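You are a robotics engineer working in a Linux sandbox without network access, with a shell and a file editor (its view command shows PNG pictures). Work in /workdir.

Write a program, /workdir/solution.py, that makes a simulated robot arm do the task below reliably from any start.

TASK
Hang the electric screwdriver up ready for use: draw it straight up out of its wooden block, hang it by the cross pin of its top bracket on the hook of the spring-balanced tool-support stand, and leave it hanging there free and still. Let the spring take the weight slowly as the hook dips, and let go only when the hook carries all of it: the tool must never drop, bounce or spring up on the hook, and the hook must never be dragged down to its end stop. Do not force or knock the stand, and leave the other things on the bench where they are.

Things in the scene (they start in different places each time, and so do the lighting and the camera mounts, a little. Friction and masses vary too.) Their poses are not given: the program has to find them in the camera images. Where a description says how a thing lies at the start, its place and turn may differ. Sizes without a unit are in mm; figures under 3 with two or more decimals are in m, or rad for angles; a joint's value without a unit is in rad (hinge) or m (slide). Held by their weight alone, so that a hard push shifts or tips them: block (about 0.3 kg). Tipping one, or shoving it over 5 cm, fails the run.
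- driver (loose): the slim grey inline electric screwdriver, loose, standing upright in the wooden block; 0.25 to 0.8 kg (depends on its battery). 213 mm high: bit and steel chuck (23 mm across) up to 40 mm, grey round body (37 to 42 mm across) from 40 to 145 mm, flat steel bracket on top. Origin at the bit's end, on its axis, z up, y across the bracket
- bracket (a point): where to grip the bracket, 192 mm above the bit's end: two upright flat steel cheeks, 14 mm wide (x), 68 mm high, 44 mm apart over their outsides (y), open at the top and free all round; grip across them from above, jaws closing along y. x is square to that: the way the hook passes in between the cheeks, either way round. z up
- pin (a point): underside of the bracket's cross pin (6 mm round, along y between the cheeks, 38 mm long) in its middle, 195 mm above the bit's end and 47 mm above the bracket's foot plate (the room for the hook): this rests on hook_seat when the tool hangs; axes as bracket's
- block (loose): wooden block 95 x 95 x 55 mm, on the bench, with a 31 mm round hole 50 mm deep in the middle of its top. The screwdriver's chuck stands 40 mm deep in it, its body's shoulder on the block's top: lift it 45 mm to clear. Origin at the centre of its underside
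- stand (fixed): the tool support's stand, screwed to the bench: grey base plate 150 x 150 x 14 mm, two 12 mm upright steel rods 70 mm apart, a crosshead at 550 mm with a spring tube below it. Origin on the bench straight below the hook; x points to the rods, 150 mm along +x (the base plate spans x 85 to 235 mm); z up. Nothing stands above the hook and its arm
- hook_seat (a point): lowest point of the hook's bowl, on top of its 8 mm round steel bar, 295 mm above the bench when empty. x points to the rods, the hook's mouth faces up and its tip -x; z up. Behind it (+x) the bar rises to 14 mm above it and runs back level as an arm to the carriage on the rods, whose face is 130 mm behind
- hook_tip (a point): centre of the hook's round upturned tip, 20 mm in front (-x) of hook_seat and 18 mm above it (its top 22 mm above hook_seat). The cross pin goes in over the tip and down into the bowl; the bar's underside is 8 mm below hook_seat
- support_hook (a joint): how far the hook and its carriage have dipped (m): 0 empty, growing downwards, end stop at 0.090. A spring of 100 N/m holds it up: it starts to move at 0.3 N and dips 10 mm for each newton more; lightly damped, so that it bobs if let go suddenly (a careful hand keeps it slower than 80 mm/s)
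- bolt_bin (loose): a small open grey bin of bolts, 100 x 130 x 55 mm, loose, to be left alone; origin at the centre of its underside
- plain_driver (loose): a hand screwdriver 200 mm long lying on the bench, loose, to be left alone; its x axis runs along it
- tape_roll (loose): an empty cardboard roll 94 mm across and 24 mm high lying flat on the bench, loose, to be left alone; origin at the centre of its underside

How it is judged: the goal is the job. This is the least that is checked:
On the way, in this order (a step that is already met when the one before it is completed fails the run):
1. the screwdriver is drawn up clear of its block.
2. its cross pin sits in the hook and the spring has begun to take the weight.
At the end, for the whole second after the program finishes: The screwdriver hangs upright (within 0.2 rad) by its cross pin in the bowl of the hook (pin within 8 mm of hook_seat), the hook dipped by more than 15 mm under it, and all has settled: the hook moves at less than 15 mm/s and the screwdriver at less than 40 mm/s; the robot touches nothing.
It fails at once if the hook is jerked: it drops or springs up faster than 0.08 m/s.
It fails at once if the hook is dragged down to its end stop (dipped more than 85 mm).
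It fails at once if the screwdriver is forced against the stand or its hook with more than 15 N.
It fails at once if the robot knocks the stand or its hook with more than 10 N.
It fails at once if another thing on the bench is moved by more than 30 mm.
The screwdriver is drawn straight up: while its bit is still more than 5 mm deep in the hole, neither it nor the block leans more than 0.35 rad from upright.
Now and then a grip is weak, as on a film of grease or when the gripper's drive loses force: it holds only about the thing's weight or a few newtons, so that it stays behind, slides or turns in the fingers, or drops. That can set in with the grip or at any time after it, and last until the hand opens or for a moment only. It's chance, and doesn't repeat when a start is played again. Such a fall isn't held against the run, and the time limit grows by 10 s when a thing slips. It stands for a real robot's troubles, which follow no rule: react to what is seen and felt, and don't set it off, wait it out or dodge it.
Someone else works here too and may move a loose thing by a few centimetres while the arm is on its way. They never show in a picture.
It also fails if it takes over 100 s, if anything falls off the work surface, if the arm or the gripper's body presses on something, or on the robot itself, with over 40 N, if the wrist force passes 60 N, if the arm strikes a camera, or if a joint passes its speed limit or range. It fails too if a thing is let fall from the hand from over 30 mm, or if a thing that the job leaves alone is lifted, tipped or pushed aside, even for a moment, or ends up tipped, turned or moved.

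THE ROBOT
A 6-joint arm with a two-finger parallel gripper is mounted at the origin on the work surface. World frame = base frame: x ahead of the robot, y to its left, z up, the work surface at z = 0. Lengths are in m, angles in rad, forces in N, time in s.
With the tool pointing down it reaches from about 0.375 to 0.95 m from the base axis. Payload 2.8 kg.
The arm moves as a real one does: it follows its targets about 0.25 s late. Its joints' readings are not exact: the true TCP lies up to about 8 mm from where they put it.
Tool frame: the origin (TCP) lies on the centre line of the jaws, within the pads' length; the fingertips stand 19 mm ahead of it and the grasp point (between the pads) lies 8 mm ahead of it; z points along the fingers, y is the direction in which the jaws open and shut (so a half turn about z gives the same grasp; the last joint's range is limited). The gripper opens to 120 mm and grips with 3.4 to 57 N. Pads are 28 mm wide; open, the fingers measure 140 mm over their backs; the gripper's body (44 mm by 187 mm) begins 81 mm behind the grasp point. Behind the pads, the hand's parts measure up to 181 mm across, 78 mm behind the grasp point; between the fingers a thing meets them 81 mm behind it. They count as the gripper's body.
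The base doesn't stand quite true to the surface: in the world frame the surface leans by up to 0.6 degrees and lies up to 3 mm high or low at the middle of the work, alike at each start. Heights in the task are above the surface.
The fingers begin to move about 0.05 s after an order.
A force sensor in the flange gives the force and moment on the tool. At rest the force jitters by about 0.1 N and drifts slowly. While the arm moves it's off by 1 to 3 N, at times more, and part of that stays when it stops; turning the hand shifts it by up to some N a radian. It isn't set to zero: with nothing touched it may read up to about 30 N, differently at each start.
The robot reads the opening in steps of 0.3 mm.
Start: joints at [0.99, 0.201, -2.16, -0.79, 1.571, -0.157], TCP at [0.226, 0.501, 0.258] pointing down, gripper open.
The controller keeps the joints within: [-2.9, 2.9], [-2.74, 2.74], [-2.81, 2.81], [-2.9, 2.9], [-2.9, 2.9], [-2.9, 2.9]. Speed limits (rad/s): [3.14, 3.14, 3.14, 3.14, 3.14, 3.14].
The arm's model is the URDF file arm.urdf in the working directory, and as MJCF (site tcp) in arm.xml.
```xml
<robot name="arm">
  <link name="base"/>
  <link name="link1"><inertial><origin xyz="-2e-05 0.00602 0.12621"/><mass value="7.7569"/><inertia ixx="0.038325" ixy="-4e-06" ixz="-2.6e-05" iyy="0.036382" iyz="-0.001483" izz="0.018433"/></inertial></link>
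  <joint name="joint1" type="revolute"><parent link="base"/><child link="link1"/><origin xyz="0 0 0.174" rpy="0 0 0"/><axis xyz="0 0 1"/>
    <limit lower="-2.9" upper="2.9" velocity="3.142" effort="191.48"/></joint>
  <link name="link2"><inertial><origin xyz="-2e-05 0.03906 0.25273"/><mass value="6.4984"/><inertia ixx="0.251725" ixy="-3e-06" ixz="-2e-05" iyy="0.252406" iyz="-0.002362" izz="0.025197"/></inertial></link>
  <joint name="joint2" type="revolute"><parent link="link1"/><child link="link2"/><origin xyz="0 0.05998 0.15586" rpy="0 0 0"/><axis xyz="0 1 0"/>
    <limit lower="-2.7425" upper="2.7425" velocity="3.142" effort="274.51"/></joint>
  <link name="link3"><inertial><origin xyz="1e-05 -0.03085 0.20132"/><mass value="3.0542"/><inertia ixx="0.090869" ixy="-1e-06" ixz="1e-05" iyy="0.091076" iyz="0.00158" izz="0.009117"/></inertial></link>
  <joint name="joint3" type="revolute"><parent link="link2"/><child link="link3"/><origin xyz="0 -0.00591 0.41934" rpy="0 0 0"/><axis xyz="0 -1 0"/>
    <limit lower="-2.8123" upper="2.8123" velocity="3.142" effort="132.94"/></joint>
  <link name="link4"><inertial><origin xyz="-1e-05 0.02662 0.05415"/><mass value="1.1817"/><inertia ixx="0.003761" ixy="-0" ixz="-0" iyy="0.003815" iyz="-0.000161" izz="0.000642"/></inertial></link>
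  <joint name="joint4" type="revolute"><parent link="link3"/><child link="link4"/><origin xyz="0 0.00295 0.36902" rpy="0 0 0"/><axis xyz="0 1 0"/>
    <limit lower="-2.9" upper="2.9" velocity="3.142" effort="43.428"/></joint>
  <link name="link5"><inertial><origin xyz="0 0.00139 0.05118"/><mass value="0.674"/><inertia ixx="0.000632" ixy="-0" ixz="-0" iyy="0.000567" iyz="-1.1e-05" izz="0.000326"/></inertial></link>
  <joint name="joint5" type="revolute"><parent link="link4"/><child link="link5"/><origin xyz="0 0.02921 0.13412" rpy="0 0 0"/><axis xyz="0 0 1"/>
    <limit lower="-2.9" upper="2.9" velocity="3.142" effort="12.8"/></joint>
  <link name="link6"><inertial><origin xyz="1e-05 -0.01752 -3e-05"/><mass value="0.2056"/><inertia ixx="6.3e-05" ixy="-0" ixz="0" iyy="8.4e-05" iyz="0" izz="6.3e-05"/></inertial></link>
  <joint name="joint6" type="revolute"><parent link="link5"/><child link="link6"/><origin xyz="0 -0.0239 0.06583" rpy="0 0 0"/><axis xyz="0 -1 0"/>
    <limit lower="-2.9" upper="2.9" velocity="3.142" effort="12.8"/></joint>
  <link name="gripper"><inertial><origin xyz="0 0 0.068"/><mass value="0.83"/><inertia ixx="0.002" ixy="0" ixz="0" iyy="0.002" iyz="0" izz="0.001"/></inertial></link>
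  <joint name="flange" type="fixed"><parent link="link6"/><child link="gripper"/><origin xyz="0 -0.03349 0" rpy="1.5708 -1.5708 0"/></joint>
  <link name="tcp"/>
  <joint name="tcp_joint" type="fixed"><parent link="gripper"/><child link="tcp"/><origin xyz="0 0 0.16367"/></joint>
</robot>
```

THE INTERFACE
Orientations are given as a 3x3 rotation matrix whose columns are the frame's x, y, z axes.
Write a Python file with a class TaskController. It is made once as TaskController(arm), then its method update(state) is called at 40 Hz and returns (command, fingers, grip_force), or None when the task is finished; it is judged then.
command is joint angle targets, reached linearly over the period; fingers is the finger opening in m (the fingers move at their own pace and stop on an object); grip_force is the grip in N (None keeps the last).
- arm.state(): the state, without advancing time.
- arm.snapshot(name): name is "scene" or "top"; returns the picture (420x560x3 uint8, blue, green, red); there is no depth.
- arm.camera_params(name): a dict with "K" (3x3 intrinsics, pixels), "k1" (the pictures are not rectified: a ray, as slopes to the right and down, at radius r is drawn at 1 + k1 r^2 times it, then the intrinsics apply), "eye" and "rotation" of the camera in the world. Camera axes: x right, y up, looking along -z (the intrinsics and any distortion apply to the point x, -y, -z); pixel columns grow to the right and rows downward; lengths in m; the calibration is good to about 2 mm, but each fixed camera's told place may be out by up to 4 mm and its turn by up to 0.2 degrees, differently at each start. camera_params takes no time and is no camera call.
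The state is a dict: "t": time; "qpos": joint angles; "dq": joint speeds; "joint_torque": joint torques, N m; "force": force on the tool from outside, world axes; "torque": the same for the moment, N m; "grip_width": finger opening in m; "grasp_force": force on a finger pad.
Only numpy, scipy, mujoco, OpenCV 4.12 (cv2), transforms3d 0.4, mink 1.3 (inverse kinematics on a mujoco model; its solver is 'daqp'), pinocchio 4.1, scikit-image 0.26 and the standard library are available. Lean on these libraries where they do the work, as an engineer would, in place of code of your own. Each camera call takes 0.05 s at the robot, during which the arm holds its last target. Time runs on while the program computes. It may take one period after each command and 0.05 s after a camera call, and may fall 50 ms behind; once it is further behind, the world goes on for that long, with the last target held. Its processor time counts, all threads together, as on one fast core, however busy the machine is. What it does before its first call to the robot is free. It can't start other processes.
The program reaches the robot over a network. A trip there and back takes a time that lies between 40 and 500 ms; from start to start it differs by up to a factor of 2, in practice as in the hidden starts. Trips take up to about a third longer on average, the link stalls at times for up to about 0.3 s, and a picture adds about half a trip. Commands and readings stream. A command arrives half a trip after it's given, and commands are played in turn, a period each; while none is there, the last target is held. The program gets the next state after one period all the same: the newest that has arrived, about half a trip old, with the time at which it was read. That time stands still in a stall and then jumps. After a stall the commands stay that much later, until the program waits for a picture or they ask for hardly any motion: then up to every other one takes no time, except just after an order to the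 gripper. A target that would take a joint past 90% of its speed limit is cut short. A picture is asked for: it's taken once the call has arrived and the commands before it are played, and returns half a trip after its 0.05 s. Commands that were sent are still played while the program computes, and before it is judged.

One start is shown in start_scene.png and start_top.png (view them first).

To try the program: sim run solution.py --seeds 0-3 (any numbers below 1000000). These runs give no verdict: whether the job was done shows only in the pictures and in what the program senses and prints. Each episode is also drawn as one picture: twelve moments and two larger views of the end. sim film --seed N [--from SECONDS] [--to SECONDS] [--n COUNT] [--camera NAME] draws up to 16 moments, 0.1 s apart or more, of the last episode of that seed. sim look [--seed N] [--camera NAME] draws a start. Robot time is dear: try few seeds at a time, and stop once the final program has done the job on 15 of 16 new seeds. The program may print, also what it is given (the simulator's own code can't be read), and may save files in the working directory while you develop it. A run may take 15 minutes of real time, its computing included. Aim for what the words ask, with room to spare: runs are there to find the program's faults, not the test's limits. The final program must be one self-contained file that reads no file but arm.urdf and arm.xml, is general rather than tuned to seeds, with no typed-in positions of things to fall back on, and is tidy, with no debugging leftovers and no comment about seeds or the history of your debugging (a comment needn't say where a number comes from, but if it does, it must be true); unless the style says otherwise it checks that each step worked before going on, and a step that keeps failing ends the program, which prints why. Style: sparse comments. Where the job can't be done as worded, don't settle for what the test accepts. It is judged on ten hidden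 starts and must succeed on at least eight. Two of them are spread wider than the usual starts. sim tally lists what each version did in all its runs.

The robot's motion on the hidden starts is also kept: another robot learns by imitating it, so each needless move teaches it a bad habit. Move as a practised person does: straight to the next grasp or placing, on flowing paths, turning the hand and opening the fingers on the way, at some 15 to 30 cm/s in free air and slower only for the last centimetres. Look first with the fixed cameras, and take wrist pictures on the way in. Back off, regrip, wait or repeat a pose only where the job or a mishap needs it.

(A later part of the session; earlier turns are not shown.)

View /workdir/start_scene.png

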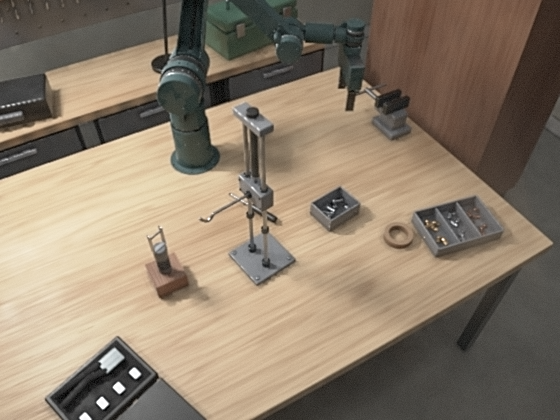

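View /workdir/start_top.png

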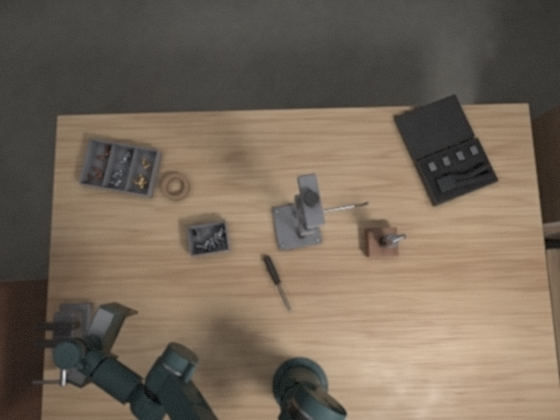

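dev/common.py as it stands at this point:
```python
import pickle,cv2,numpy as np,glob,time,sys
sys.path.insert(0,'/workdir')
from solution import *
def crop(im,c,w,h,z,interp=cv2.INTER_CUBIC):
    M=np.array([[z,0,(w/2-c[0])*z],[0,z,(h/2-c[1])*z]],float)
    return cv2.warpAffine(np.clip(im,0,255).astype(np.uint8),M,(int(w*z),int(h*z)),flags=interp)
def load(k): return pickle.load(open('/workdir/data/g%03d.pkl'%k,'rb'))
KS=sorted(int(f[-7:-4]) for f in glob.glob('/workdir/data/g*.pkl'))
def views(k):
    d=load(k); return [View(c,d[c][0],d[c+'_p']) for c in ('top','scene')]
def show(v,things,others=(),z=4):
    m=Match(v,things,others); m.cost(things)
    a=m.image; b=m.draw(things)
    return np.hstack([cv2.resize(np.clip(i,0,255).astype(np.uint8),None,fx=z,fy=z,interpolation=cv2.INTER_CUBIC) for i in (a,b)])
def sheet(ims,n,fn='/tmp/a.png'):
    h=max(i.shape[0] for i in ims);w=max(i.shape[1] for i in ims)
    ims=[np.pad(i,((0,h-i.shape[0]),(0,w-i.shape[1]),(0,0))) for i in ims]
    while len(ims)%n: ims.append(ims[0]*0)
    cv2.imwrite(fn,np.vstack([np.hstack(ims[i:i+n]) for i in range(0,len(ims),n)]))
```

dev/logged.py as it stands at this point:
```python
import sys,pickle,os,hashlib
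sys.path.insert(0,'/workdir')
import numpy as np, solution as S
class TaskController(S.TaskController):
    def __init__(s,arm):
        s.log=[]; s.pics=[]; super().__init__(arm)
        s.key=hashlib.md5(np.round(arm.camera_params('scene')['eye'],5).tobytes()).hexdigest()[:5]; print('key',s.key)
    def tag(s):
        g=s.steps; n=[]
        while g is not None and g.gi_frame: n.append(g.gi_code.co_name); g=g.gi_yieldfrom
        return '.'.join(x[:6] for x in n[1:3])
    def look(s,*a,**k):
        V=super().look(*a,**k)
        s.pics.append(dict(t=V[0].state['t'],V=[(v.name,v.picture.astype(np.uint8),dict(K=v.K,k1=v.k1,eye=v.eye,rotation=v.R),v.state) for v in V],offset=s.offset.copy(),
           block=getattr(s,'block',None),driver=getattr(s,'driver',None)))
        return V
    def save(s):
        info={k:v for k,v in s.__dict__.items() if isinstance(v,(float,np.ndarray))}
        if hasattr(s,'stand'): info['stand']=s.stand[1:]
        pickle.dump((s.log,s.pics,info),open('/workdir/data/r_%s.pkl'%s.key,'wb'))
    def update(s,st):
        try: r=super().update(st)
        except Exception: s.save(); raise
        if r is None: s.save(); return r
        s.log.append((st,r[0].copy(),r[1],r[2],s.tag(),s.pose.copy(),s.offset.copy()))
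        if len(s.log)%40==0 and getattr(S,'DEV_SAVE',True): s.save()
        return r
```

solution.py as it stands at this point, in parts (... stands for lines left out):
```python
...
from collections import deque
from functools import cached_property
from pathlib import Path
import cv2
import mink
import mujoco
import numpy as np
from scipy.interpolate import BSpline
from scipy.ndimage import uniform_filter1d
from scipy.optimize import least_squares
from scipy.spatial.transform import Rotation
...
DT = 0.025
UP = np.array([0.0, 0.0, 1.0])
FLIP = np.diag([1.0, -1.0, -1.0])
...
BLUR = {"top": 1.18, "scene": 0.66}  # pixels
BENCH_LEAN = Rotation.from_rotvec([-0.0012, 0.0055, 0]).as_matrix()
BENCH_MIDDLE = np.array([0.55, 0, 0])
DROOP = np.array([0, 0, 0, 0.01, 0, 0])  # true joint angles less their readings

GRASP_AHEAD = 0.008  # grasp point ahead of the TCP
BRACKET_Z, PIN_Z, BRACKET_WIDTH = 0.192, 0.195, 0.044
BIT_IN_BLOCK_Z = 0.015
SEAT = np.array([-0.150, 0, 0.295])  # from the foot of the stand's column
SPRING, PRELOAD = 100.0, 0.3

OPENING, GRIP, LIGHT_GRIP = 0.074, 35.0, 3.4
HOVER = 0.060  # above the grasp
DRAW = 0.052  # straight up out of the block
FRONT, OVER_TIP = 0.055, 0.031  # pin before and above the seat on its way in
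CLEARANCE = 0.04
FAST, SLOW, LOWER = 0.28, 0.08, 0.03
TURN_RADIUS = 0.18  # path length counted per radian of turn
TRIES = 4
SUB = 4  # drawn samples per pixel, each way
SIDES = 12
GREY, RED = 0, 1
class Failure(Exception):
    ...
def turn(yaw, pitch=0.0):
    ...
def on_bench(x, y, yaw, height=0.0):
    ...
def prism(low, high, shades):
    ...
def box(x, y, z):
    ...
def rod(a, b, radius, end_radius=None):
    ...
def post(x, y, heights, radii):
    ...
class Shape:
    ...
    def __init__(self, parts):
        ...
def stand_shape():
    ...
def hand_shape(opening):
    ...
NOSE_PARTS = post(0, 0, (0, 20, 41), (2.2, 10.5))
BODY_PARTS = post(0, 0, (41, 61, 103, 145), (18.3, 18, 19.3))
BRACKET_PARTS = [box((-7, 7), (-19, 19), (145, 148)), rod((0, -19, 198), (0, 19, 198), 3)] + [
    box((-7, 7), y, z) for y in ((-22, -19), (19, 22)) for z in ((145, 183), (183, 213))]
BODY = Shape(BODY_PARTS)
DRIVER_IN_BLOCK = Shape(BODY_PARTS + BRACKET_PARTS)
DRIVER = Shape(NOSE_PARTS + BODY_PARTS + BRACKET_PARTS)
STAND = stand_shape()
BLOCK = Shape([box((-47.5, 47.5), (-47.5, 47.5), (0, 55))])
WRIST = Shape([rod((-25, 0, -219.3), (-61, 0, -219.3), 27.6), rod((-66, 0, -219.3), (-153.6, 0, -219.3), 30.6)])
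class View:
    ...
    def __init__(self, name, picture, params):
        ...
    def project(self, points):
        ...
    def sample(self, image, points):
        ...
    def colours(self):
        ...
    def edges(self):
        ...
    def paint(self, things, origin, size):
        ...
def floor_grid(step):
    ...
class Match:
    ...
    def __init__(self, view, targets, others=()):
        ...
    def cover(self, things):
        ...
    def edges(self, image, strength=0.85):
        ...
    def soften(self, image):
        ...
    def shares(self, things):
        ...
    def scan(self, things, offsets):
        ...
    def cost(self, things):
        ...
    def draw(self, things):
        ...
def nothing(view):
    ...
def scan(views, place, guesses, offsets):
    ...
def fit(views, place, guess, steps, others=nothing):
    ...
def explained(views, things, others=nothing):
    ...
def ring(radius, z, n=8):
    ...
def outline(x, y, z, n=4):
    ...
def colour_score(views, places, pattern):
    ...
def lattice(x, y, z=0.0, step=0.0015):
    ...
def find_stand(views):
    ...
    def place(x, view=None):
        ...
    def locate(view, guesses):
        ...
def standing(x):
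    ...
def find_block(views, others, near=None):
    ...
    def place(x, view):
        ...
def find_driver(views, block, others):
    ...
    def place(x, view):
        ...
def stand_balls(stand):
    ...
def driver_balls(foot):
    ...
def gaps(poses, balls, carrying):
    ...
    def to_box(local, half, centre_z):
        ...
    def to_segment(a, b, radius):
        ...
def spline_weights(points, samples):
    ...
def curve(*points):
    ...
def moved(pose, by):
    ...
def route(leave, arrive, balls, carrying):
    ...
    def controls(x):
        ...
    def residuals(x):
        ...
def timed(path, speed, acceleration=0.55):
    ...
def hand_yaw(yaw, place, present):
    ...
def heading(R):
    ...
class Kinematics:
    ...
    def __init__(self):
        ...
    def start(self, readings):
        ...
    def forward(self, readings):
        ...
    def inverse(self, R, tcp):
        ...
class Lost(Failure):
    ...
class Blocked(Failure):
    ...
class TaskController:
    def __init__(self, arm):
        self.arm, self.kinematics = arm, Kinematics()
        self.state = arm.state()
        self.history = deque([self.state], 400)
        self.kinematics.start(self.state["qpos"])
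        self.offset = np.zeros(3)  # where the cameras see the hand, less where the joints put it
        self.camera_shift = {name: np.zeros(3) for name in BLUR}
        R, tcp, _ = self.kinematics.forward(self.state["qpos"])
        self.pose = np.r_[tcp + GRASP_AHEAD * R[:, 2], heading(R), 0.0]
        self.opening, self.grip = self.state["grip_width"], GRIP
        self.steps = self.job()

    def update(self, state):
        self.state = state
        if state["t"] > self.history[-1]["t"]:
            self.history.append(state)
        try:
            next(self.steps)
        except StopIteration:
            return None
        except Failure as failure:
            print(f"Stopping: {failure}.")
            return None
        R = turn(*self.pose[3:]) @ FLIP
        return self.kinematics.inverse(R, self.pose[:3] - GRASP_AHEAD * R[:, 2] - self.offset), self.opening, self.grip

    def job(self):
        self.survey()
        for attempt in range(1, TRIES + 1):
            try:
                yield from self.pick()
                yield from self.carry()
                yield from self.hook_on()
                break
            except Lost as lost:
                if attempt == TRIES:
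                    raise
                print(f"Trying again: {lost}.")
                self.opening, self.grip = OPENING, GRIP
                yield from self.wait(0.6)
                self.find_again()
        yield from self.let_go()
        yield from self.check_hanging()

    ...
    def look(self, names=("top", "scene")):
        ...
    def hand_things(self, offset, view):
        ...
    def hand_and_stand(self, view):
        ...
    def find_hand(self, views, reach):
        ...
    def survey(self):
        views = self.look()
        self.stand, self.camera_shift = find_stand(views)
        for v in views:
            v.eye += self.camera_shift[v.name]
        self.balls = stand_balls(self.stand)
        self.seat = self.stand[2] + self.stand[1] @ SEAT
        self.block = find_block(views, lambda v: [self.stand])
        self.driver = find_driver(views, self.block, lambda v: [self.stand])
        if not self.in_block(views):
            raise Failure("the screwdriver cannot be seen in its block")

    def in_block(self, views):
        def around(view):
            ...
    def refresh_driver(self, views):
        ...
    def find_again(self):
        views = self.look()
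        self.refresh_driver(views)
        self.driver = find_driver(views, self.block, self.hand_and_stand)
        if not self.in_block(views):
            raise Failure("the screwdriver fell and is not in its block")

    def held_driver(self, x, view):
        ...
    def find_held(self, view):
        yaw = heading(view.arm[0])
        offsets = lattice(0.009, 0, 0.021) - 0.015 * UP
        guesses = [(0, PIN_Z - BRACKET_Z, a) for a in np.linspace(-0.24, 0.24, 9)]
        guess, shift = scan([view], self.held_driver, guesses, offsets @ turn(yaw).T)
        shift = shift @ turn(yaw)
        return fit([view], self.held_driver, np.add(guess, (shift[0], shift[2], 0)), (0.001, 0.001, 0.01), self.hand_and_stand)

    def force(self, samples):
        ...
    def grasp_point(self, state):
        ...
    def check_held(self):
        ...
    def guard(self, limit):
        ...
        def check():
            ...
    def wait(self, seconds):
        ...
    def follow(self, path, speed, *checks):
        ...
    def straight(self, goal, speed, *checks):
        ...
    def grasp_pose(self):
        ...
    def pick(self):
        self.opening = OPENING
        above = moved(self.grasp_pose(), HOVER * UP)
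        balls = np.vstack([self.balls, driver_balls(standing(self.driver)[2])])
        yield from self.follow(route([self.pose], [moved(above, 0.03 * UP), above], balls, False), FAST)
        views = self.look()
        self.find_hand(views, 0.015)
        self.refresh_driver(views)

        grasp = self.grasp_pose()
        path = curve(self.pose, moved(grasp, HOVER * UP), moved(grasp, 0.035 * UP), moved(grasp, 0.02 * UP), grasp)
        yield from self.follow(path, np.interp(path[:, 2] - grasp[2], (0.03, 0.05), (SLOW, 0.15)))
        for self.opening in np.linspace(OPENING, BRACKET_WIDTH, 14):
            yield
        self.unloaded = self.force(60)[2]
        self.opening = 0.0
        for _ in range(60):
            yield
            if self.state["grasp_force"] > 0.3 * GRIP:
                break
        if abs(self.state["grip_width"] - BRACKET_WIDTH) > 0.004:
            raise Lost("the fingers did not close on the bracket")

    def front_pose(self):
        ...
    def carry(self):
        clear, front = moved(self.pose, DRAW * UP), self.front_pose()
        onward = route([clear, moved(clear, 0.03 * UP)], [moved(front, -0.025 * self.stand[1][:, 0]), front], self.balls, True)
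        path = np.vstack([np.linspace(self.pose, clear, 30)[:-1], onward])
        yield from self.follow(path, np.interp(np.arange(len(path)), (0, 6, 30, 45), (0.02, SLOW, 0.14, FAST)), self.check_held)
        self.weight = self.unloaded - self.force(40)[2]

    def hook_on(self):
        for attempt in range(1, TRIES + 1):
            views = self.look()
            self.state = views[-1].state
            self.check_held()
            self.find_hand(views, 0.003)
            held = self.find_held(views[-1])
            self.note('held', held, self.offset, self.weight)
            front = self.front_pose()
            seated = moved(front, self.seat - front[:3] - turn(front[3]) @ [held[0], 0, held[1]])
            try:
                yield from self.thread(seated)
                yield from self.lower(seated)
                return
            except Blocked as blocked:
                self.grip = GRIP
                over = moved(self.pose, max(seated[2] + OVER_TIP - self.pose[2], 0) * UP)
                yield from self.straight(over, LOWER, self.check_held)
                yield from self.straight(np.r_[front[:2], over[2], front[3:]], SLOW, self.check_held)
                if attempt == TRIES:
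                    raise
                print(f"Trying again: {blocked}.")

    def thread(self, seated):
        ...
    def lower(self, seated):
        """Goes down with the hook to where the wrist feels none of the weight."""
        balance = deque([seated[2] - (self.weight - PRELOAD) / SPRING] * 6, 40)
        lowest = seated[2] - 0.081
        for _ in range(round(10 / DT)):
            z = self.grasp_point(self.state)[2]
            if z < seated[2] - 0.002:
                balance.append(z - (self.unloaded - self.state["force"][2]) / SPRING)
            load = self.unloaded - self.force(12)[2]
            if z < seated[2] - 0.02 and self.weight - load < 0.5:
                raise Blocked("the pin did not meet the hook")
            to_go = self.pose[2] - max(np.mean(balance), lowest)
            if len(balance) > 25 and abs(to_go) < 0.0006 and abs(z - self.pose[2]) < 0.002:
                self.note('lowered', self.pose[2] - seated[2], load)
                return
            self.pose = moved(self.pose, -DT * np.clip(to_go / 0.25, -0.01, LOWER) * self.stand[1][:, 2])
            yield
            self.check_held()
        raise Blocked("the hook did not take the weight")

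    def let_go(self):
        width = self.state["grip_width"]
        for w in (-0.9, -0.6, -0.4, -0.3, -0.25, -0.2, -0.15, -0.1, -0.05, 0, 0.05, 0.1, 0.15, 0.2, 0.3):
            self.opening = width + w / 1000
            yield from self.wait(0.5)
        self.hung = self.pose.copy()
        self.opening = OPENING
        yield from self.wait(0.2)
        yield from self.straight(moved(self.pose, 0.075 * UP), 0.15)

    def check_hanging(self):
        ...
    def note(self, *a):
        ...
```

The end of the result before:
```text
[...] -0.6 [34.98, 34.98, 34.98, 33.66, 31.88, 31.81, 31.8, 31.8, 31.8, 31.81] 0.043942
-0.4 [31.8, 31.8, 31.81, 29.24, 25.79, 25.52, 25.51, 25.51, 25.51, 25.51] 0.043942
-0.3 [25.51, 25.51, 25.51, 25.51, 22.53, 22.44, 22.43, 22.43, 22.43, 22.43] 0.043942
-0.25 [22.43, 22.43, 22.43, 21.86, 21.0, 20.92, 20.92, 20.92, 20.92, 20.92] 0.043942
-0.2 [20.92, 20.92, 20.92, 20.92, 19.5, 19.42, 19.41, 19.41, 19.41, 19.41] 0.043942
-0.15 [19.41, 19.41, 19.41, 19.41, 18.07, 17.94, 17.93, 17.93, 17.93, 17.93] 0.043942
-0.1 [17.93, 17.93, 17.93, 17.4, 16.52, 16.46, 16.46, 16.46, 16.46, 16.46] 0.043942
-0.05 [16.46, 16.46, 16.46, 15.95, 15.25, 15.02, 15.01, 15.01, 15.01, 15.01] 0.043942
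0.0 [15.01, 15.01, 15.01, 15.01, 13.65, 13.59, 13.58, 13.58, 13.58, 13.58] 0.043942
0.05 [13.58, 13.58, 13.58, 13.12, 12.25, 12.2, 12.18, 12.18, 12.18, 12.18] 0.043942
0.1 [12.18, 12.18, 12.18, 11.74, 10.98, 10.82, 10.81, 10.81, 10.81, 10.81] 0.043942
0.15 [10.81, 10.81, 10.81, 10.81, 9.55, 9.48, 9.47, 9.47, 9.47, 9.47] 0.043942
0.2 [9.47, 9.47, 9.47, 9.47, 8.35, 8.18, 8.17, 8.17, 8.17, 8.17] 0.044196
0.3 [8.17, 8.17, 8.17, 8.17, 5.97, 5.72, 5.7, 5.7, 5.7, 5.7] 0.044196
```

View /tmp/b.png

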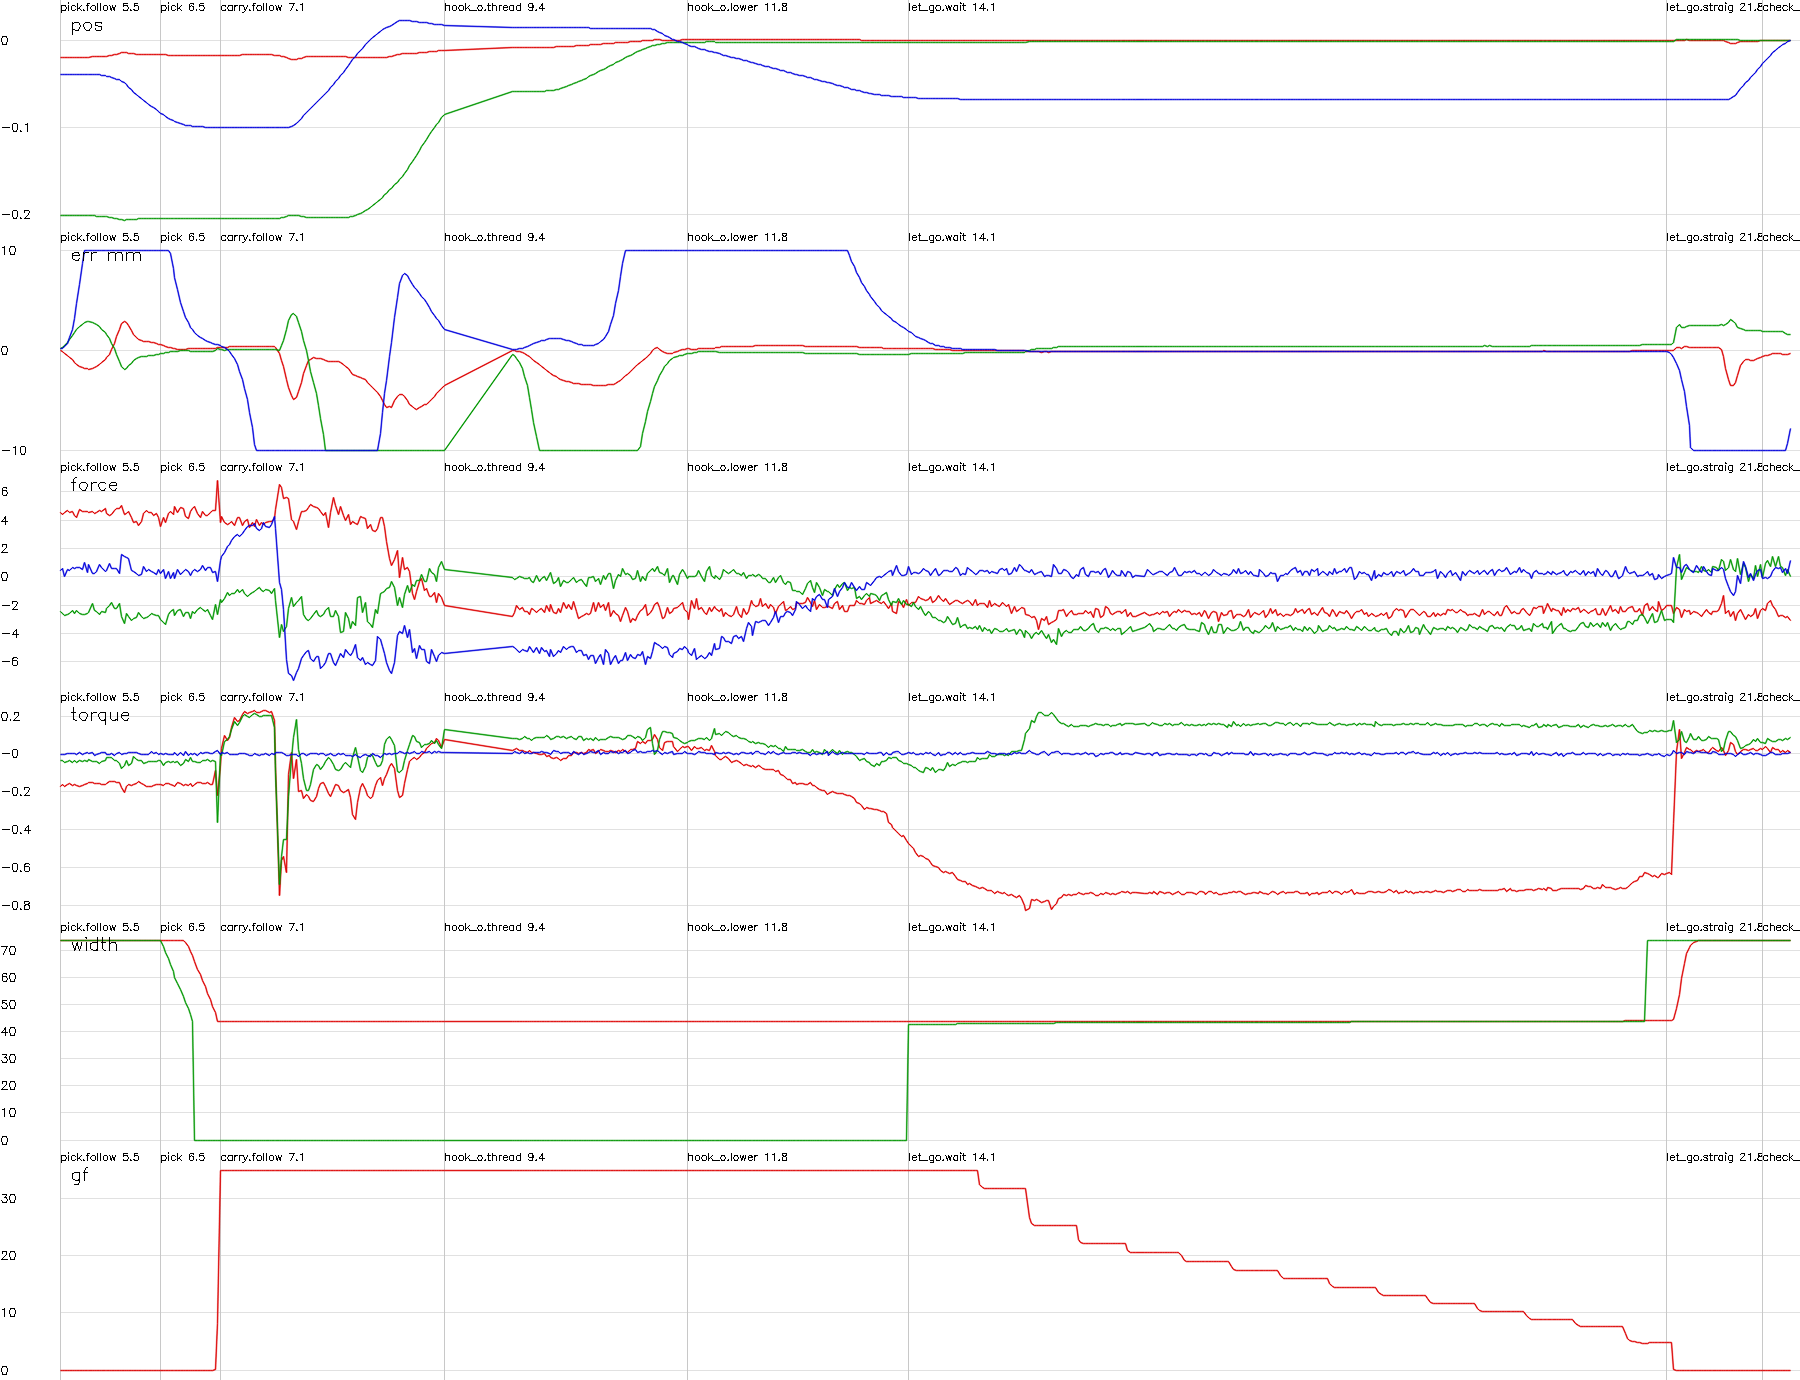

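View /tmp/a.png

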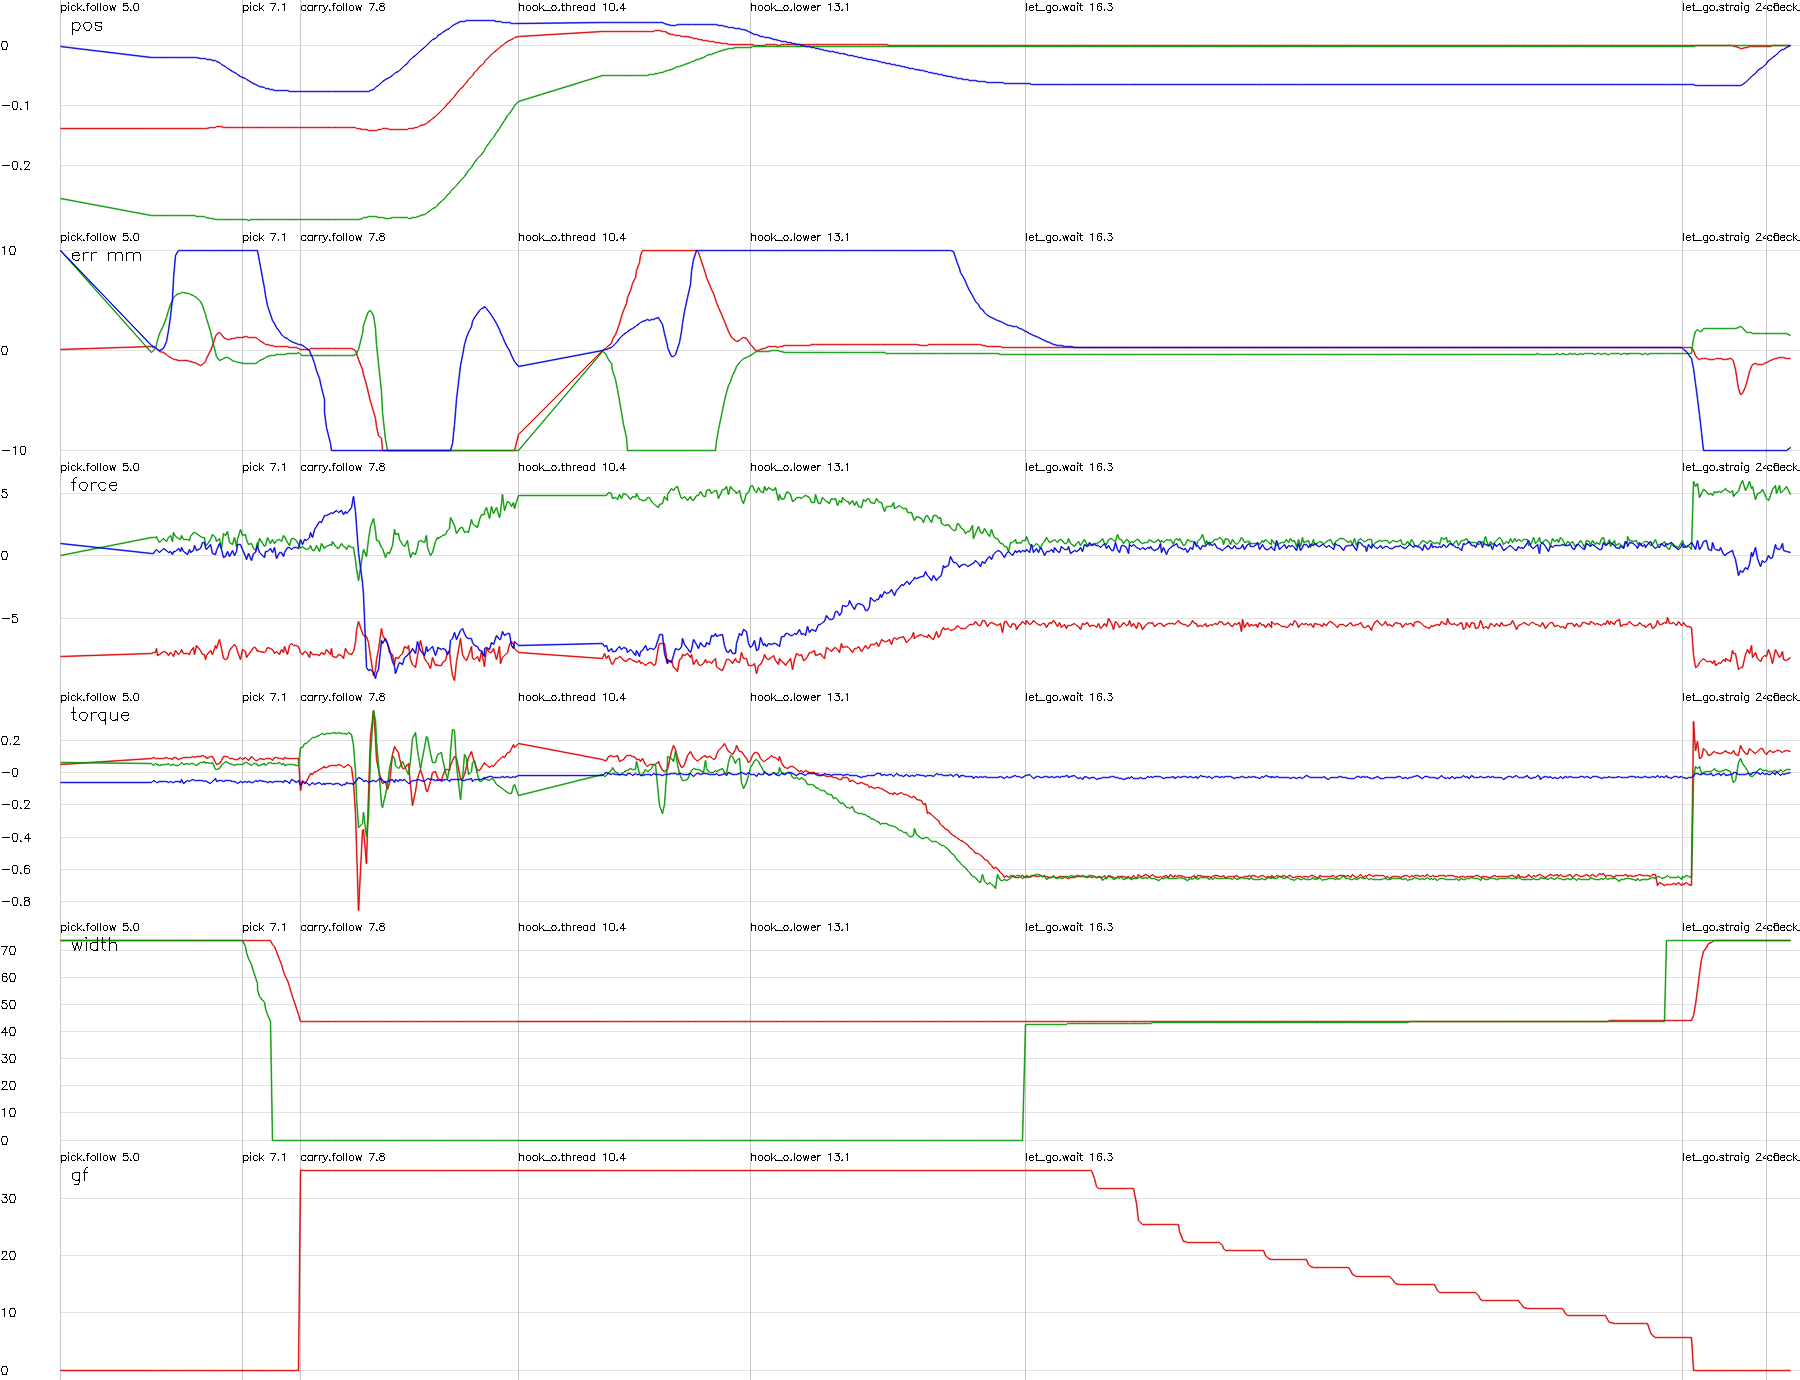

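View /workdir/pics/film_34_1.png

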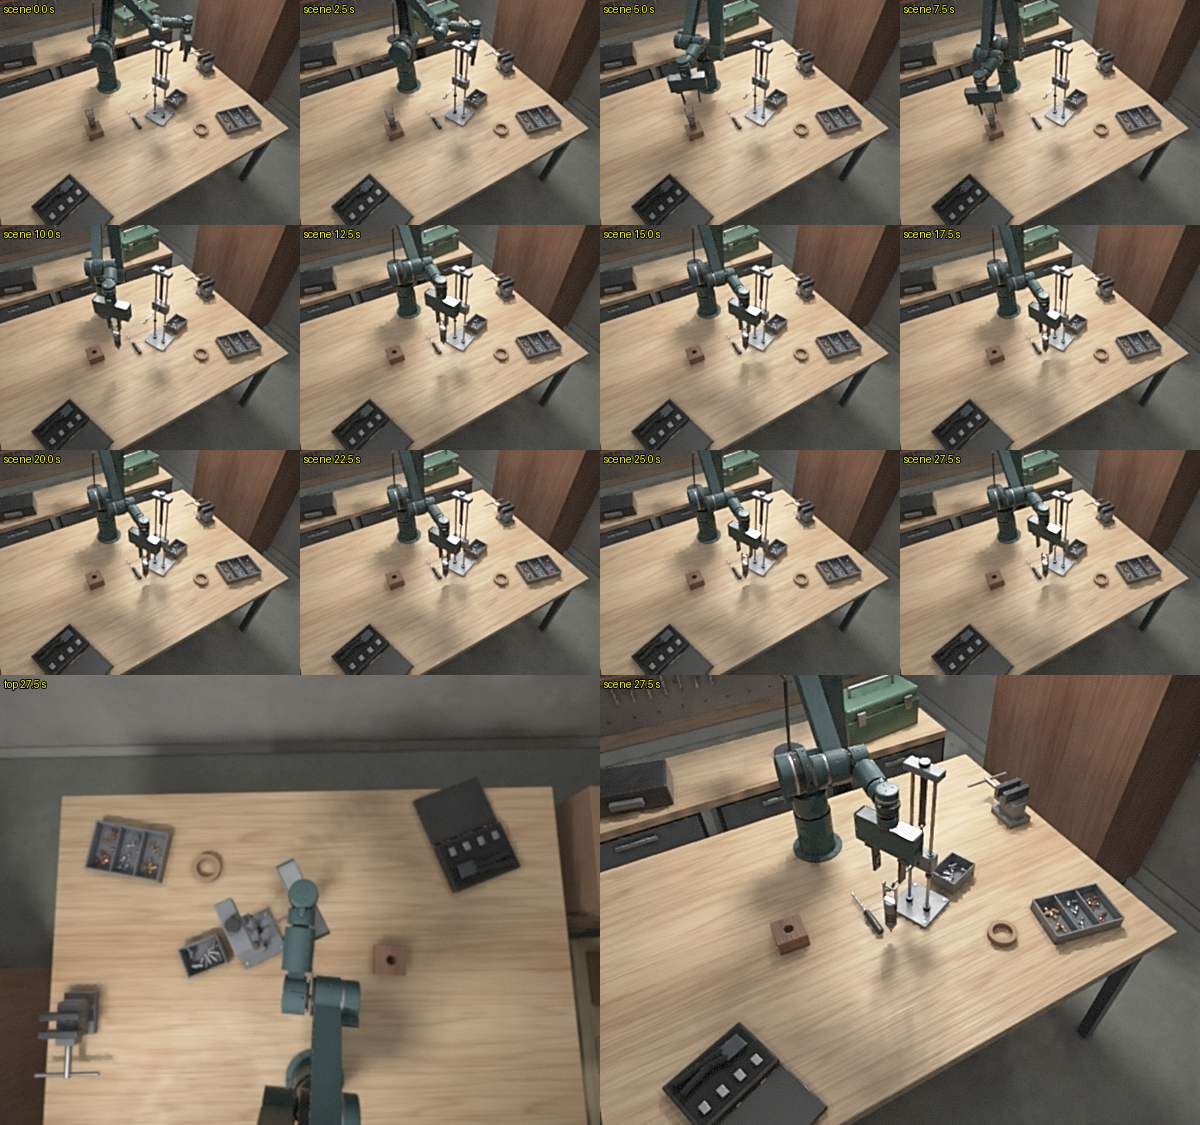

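```bash
cd /workdir/dev; cat > rl.py <<'E'
from common import *
import solution as S, os
os.chdir('/workdir')
class A:
    def state(s): return load(0)['state']
def rebuild(key):
    log,pics,info=pickle.load(open('/workdir/data/r_%s.pkl'%key,'rb'))
    c=TaskController(A()); c.__dict__.update(info); c.stand=(STAND,*info['stand'])
    VV=[]
    for d in pics:
        V=[]
        for n,im,p,st in d['V']:
            v=View(n,im,p); v.state=st; v.arm=c.kinematics.forward(st['qpos']); v.hand=hand_shape(st['grip_width']); V.append(v)
        VV.append(V)
    return c,log,pics,VV
E
cat > t8.py <<'E'
from rl import *
ims=[]
for key in sys.argv[1:]:
    c,log,pics,VV=rebuild(key); R=c.stand[1]; v=VV[-1][-1]
    def pl(x,v): 
        T=R@turn(0,x[2]); return [(DRIVER,T,c.seat+R@[x[0],0,x[1]]-PIN_Z*T[:,2])]
    oth=lambda v:c.hand_things(c.offset,v)
    g,o=scan([v],pl,[(0,-(c.weight-.3)/100,0)],lattice(.006,0,.012)@R.T); o=o@R
    x=fit([v],pl,np.add(g,(o[0],o[2],0)),(.001,.001,.01),oth)
    print(key,'final',(x*1000).round(1),'expected z',-(c.weight-.3)*10,'hung-seat',((c.hung[:3]-c.seat)@R*1000).round(1))
    ims.append(show(v,pl(x,v),oth(v),6))
    v=VV[2][-1]; h=c.find_held(v); ims.append(show(v,c.held_driver(h,v),c.hand_and_stand(v),6))
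    v=VV[0][-1]; ims.append(crop(v.picture,v.project(c.seat),30,30,14))
    for P in ([0,0,-.004],[-.02,0,.018],[.02,0,.010]):
        u=(v.project(c.seat+R@P)-v.project(c.seat)+15)*14; cv2.circle(ims[-1],(int(u[0]),int(u[1])),3,(0,0,255),-1)
sheet(ims,3)
E
python3 t8.py 9cef6 7fe87; python3 - <<'E'
import pickle,numpy as np
log=pickle.load(open('/workdir/data/r_9cef6.pkl','rb'))[0]
i0=[i for i,l in enumerate(log) if l[4].startswith('carry')][0]
for l in log[i0:i0+50:2]: print(round(l[0]['t'],2),((l[1]-log[i0][1])*1000).round(1)[1:4],((l[0]['qpos']-log[i0][1])*1000).round(1)[1:4],l[0]['joint_torque'][:4].round(1))
E
```

View /tmp/a.png

```text
9cef6 final [ -1.9 -56.4  20.4] expected z -55.22858395670508 hung-seat [ -0.2  -0.  -54.4]
7fe87 final [ -2.3 -73.  -27.9] expected z -70.70574068618156 hung-seat [ -4.4  -0.  -73.3]
7.11 [0. 0. 0.] [-0.7  0.3  0.4] [-9.8 -8.3  5.8 -6.8]
7.15 [-0.5  0.2  0.7] [-0.7  0.3  0.2] [-9.8 -8.2  5.6 -6.8]
7.21 [-1.4  0.5  1.9] [-0.6  0.3 -0.1] [-9.8 -7.8  5.6 -6.8]
7.26 [-3.1  1.1  4.3] [-0.5  0.3 -0.2] [-9.9 -7.6  5.5 -6.8]
7.31 [-6.   2.2  8.2] [-0.5  0.3 -0.3] [-10.   -7.4   5.4  -6.8]
7.36 [-10.1   3.7  13.8] [-0.5  0.3 -0.4] [-10.1  -7.4   5.3  -6.7]
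7.41 [-15.7   5.8  21.5] [-0.4  0.3 -0.4] [-10.1  -7.7   5.4  -6.6]
7.46 [-22.9   8.7  31.5] [-0.4  0.3 -0.4] [-10.1  -9.3   5.5  -6.2]
7.51 [-31.3  12.1  43.4] [-0.4  0.3 -0.4] [-10.3 -13.2   6.   -5.6]
7.55 [-40.7  16.1  56.9] [-0.4  0.3 -0.4] [-10.3 -18.8   6.9  -4.5]
7.61 [-51.   20.7  71.7] [-0.4  0.3 -0.4] [-10.4 -31.8   8.9  -2.2]
7.66 [-61.8  25.8  87.7] [-0.5  0.3 -0.2] [-10.4 -46.4  11.7  -0. ]
7.71 [-73.2  31.5 104.7] [-1.8  0.8  4.2] [-10.4 -49.2  15.7   0.1]
7.75 [-85.2  37.8 123. ] [-5.1  0.2 11.6] [-10.3 -49.8  20.3  -0.4]
7.81 [-97.7  44.8 142.6] [-11.6  -1.   25.4] [-10.3 -51.3  26.9  -1.8]
7.86 [-111.1   52.8  163.9] [-18.8   0.2  37.8] [-10.3 -52.9  29.1  -2.7]
7.91 [-125.4   61.6  187.1] [-28.    5.   48.4] [-10.4 -51.6  27.8  -2.3]
7.96 [-140.6   70.8  211.4] [-38.5  11.8  59.2] [-10.3 -49.   25.3  -1.5]
8.01 [-156.1   80.   236.1] [-49.6  18.5  72.4] [-10.4 -47.4  24.5  -1.3]
8.06 [-171.6   88.7  260.3] [-60.8  24.4  88.3] [-10.3 -47.2  25.2  -1.4]
8.11 [-186.7   96.5  283.2] [-72.1  29.8 105.4] [-10.3 -48.   26.5  -1.6]
8.16 [-201.3  103.3  304.6] [-83.9  35.7 123.8] [ -9.9 -48.8  27.4  -1.7]
8.21 [-215.3  108.9  324.2] [-96.5  42.4 143.5] [ -8.6 -48.9  27.7  -1.7]
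8.26 [-228.4  113.1  341.5] [-109.8   50.   164.3] [ -5.9 -48.5  27.7  -1.6]
8.31 [-240.4  115.6  356.1] [-123.9   58.1  186.1] [ -1.3 -47.6  27.7  -1.6]
```

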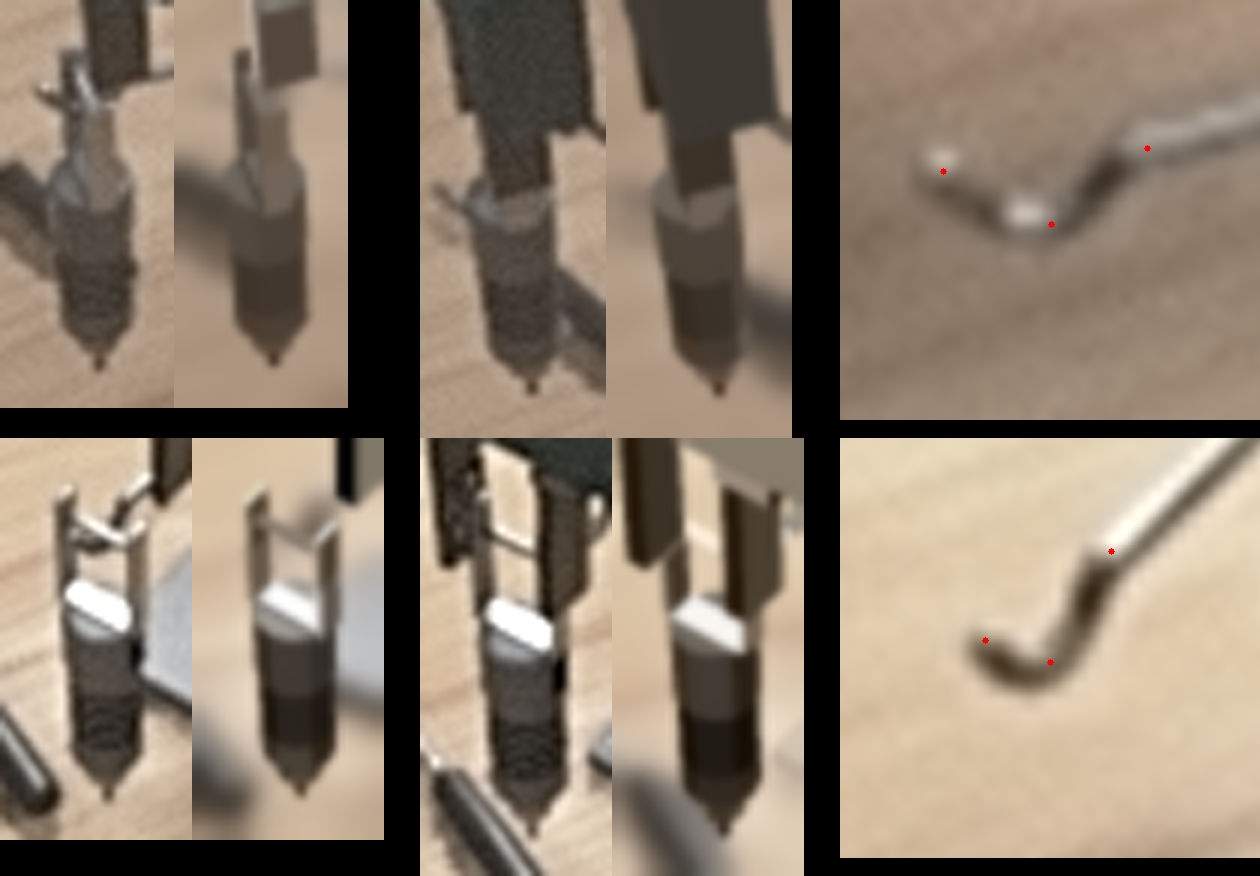

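```bash
cd /workdir; python3 - <<'E'
s=open('solution.py').read()
def rep(a,b):
    global s
    assert a in s,a
    s=s.replace(a,b)
rep("SEAT = np.array([-0.150, 0, 0.295])  # from the foot of the stand's column","SEAT = np.array([-0.152, 0, 0.295])  # where the pin comes to rest, from the foot of the drawn column")
rep("OPENING, GRIP, LIGHT_GRIP = 0.074, 35.0, 3.4","OPENING, GRIP, LIGHT_GRIP = 0.074, 35.0, 2.5\nPAD_STIFFNESS = 28e3  # pad force per metre of opening ordered\nLAG = 0.35  # for the arm to come to rest after its last target")
rep("""False), FAST)
        views = self.look()""","""False), FAST)
        yield from self.wait(LAG)
        views = self.look()""")
rep("""TRIES + 1):
            views = self.look()""","""TRIES + 1):
            yield from self.wait(LAG)
            views = self.look()""")
rep("np.interp(np.arange(len(path)), (0, 6, 30, 45), (0.02, SLOW, 0.14, FAST))","np.interp(np.arange(len(path)), (0, 3, 9, 30, 45), (0.012, 0.025, SLOW, 0.15, FAST))")
rep("""        views = self.look()
        self.stand,""","""        views = self.look()
        self.round_trip = (views[1].state["t"] - views[0].state["t"] - 0.05) / 1.5
        self.stand,""")
rep("""        lowest = seated[2] - 0.081
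""","""        lowest = seated[2] - 0.081
        self.opening = self.state["grip_width"] - 0.0002
""")
rep("""            self.pose = moved(self.pose, -DT * np.clip""","""            if len(balance) > 20 and to_go < 0.012:
                self.loosen(LIGHT_GRIP + 3 * max(load, 0))
            self.pose = moved(self.pose, -DT * np.clip""")
rep("""                self.grip = GRIP
                over""","""                self.opening = 0.0
                over""")
rep("""        self.state = state
        if state["t"] > self.history[-1]["t"]:
""","""        self.state, self.fresh = state, state["t"] > self.history[-1]["t"]
        if self.fresh:
""")
s=s.replace("self.opening, self.grip = OPENING, GRIP","self.opening = OPENING").replace('self.opening, self.grip = self.state["grip_width"], GRIP','self.opening = self.state["grip_width"]').replace("self.opening, self.grip","self.opening, GRIP")
a=s.index("    def let_go(self):"); b=s.index("    def note(")
s=s[:a]+'''    def loosen(self, towards):
        """Lets the pads' force fade towards the given one, slowly enough for the link's delay."""
        if self.fresh:
            fade = 2.7 * (self.round_trip + 0.1)
            self.opening += DT * max(self.state["grasp_force"] - towards, 0) / (PAD_STIFFNESS * fade)

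    def let_go(self):
        """Eases the grip away, so that the pin slides the last bit into the bowl without a jolt."""
        for _ in range(round(6 / DT)):
            self.loosen(-0.6)
            yield
            if self.state["grasp_force"] < 0.05:
                break
        self.hung = self.pose.copy()
        closed = self.opening
        for self.opening in closed + (OPENING - closed) * np.linspace(0, 1, 24) ** 4:
            yield
        yield from self.straight(moved(self.pose, 0.075 * UP), 0.15)
        if self.state["grip_width"] < OPENING - 0.005:
            raise Failure("the fingers did not open")

    def hanging(self, x, view):
        """The driver with its pin x[0] behind and x[1] below the empty hook's seat, swung by x[2]."""
        R = self.stand[1] @ turn(0, x[2])
        return [(DRIVER, R, self.seat + self.stand[1] @ [x[0], 0, -x[1]] - PIN_Z * R[:, 2])]

    def check_hanging(self):
        def hand(view):
            return self.hand_things(self.offset, view)

        yield from self.wait(LAG)
        views = self.look(["scene"])
        guess, shift = scan(views, self.hanging, [(0, (self.weight - PRELOAD) / SPRING, 0)], lattice(0, 0, 0.012))
        seen = [fit(views, self.hanging, np.subtract(guess, shift[2] * np.array([0, 1, 0])), HANG_STEPS, hand)]
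        self.note('ex', explained(views, self.hanging(seen[0], None), hand))
        if explained(views, self.hanging(seen[0], None), hand) < 0.15:
            raise Failure("the screwdriver is not seen on the hook")
        for _ in range(40):
            yield
            seen.append(fit(self.look(["scene"]), self.hanging, seen[-1], HANG_STEPS, hand))
            self.note('hang', seen[-1] * 1000)
            if len(seen) >= 3 and (np.ptp(seen[-3:], axis=0)[1:] < (0.001, 0.015)).all():
                print(f"The screwdriver hangs still; the hook has dipped {seen[-1][1] * 1000:.0f} mm.")
                return
        raise Failure("the screwdriver does not settle")

'''+s[b:]
rep("TRIES = 4\n","TRIES = 4\nHANG_STEPS = (0.001, 0.001, 0.01)\n")
rep("(0.001, 0.001, 0.01), self.hand_and_stand","HANG_STEPS, self.hand_and_stand")
rep("        self.refresh_driver(views)\n\n        grasp","        self.refresh_driver(views)\n        self.note('hover', self.offset, self.driver, self.round_trip)\n\n        grasp")
open('solution.py','w').write(s)
E
sim run dev/logged.py --seeds 4-7
```

```text
seed 4: ran (26.81 s, 0.91 s of it while the program computed)
  peaks (forces smoothed over 0.04 s; joint_speed as a share of its limit): {'wrist_N': 6.08, 'joint_speed': 0.24}
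  printed:
    key 46207
    5.53 hover [-0.0034 -0.0007 -0.    ] [ 0.4315 -0.3945  0.0649] 0.1777
    12.46 held [-0.0007  0.0022 -0.0065] [-0.0046  0.0014 -0.001 ] 5.45
    16.52 lowered -0.0475 0.4571
    24.43 ex 0.6198
    24.77 hang [ 1.2127 48.3692 -2.621 ]
    25.12 hang [ 1.4663 48.2401 -1.2021]
    The screwdriver hangs still; the hook has dipped 48 mm.
seed 5: ran (20.94 s, 0.98 s of it while the program computed)
  peaks (forces smoothed over 0.04 s; joint_speed as a share of its limit): {'wrist_N': 7.36, 'joint_speed': 0.41}
  printed:
    key 64483
    4.07 hover [-0.0028  0.0015 -0.0013] [0.5115 0.1824 2.6022] 0.1722
    11.07 held [ 0.0017  0.0013 -0.0018] [-0.0016  0.0008 -0.0004] 5.9226
    15.38 lowered -0.0562 0.6497
    18.54 ex 0.5234
    18.89 hang [ 0.2735 57.2508 -4.0553]
    19.23 hang [ 1.3238 56.3245  0.5625]
    The screwdriver hangs still; the hook has dipped 56 mm.
seed 6: ran (20.52 s, 1.06 s of it while the program computed)
  peaks (forces smoothed over 0.04 s; joint_speed as a share of its limit): {'wrist_N': 7.65, 'joint_speed': 0.47}
  printed:
    key 9673f
    3.45 hover [-0.0024  0.0005  0.0002] [0.4033 0.305  2.5629] 0.1167
    10.9 held [ 0.0019  0.0036 -0.0023] [0.0002 0.0008 0.    ] 6.5667
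    15.39 lowered -0.057 0.4266
    18.36 ex 0.5705
    18.63 hang [ 2.0191 62.0146 -0.1927]
    18.92 hang [ 2.161  62.4451  5.3762]
    The screwdriver hangs still; the hook has dipped 62 mm.
seed 7: ran (19.52 s, 0.86 s of it while the program computed)
  peaks (forces smoothed over 0.04 s; joint_speed as a share of its limit): {'wrist_N': 3.88, 'joint_speed': 0.25}
  printed:
    key 9fded
    5.24 hover [-0.0014  0.0012  0.0002] [ 0.4671 -0.3333  0.6441] 0.1444
    11.07 held [0.0004 0.0043 0.0017] [-0.0011  0.0012  0.0005] 2.9992
    14.41 lowered -0.0238 0.2627
    17.23 ex 0.5724
    17.6 hang [ 1.3781 21.9251  0.6724]
    17.89 hang [ 1.4767 21.9479  2.4189]
    The screwdriver hangs still; the hook has dipped 22 mm.
seed 4 drawn, picture: /workdir/pics/film_38_4.png
seed 5 drawn, picture: /workdir/pics/film_38_5.png
seed 6 drawn, picture: /workdir/pics/film_38_6.png
seed 7 drawn, picture: /workdir/pics/film_38_7.png
4 run
```

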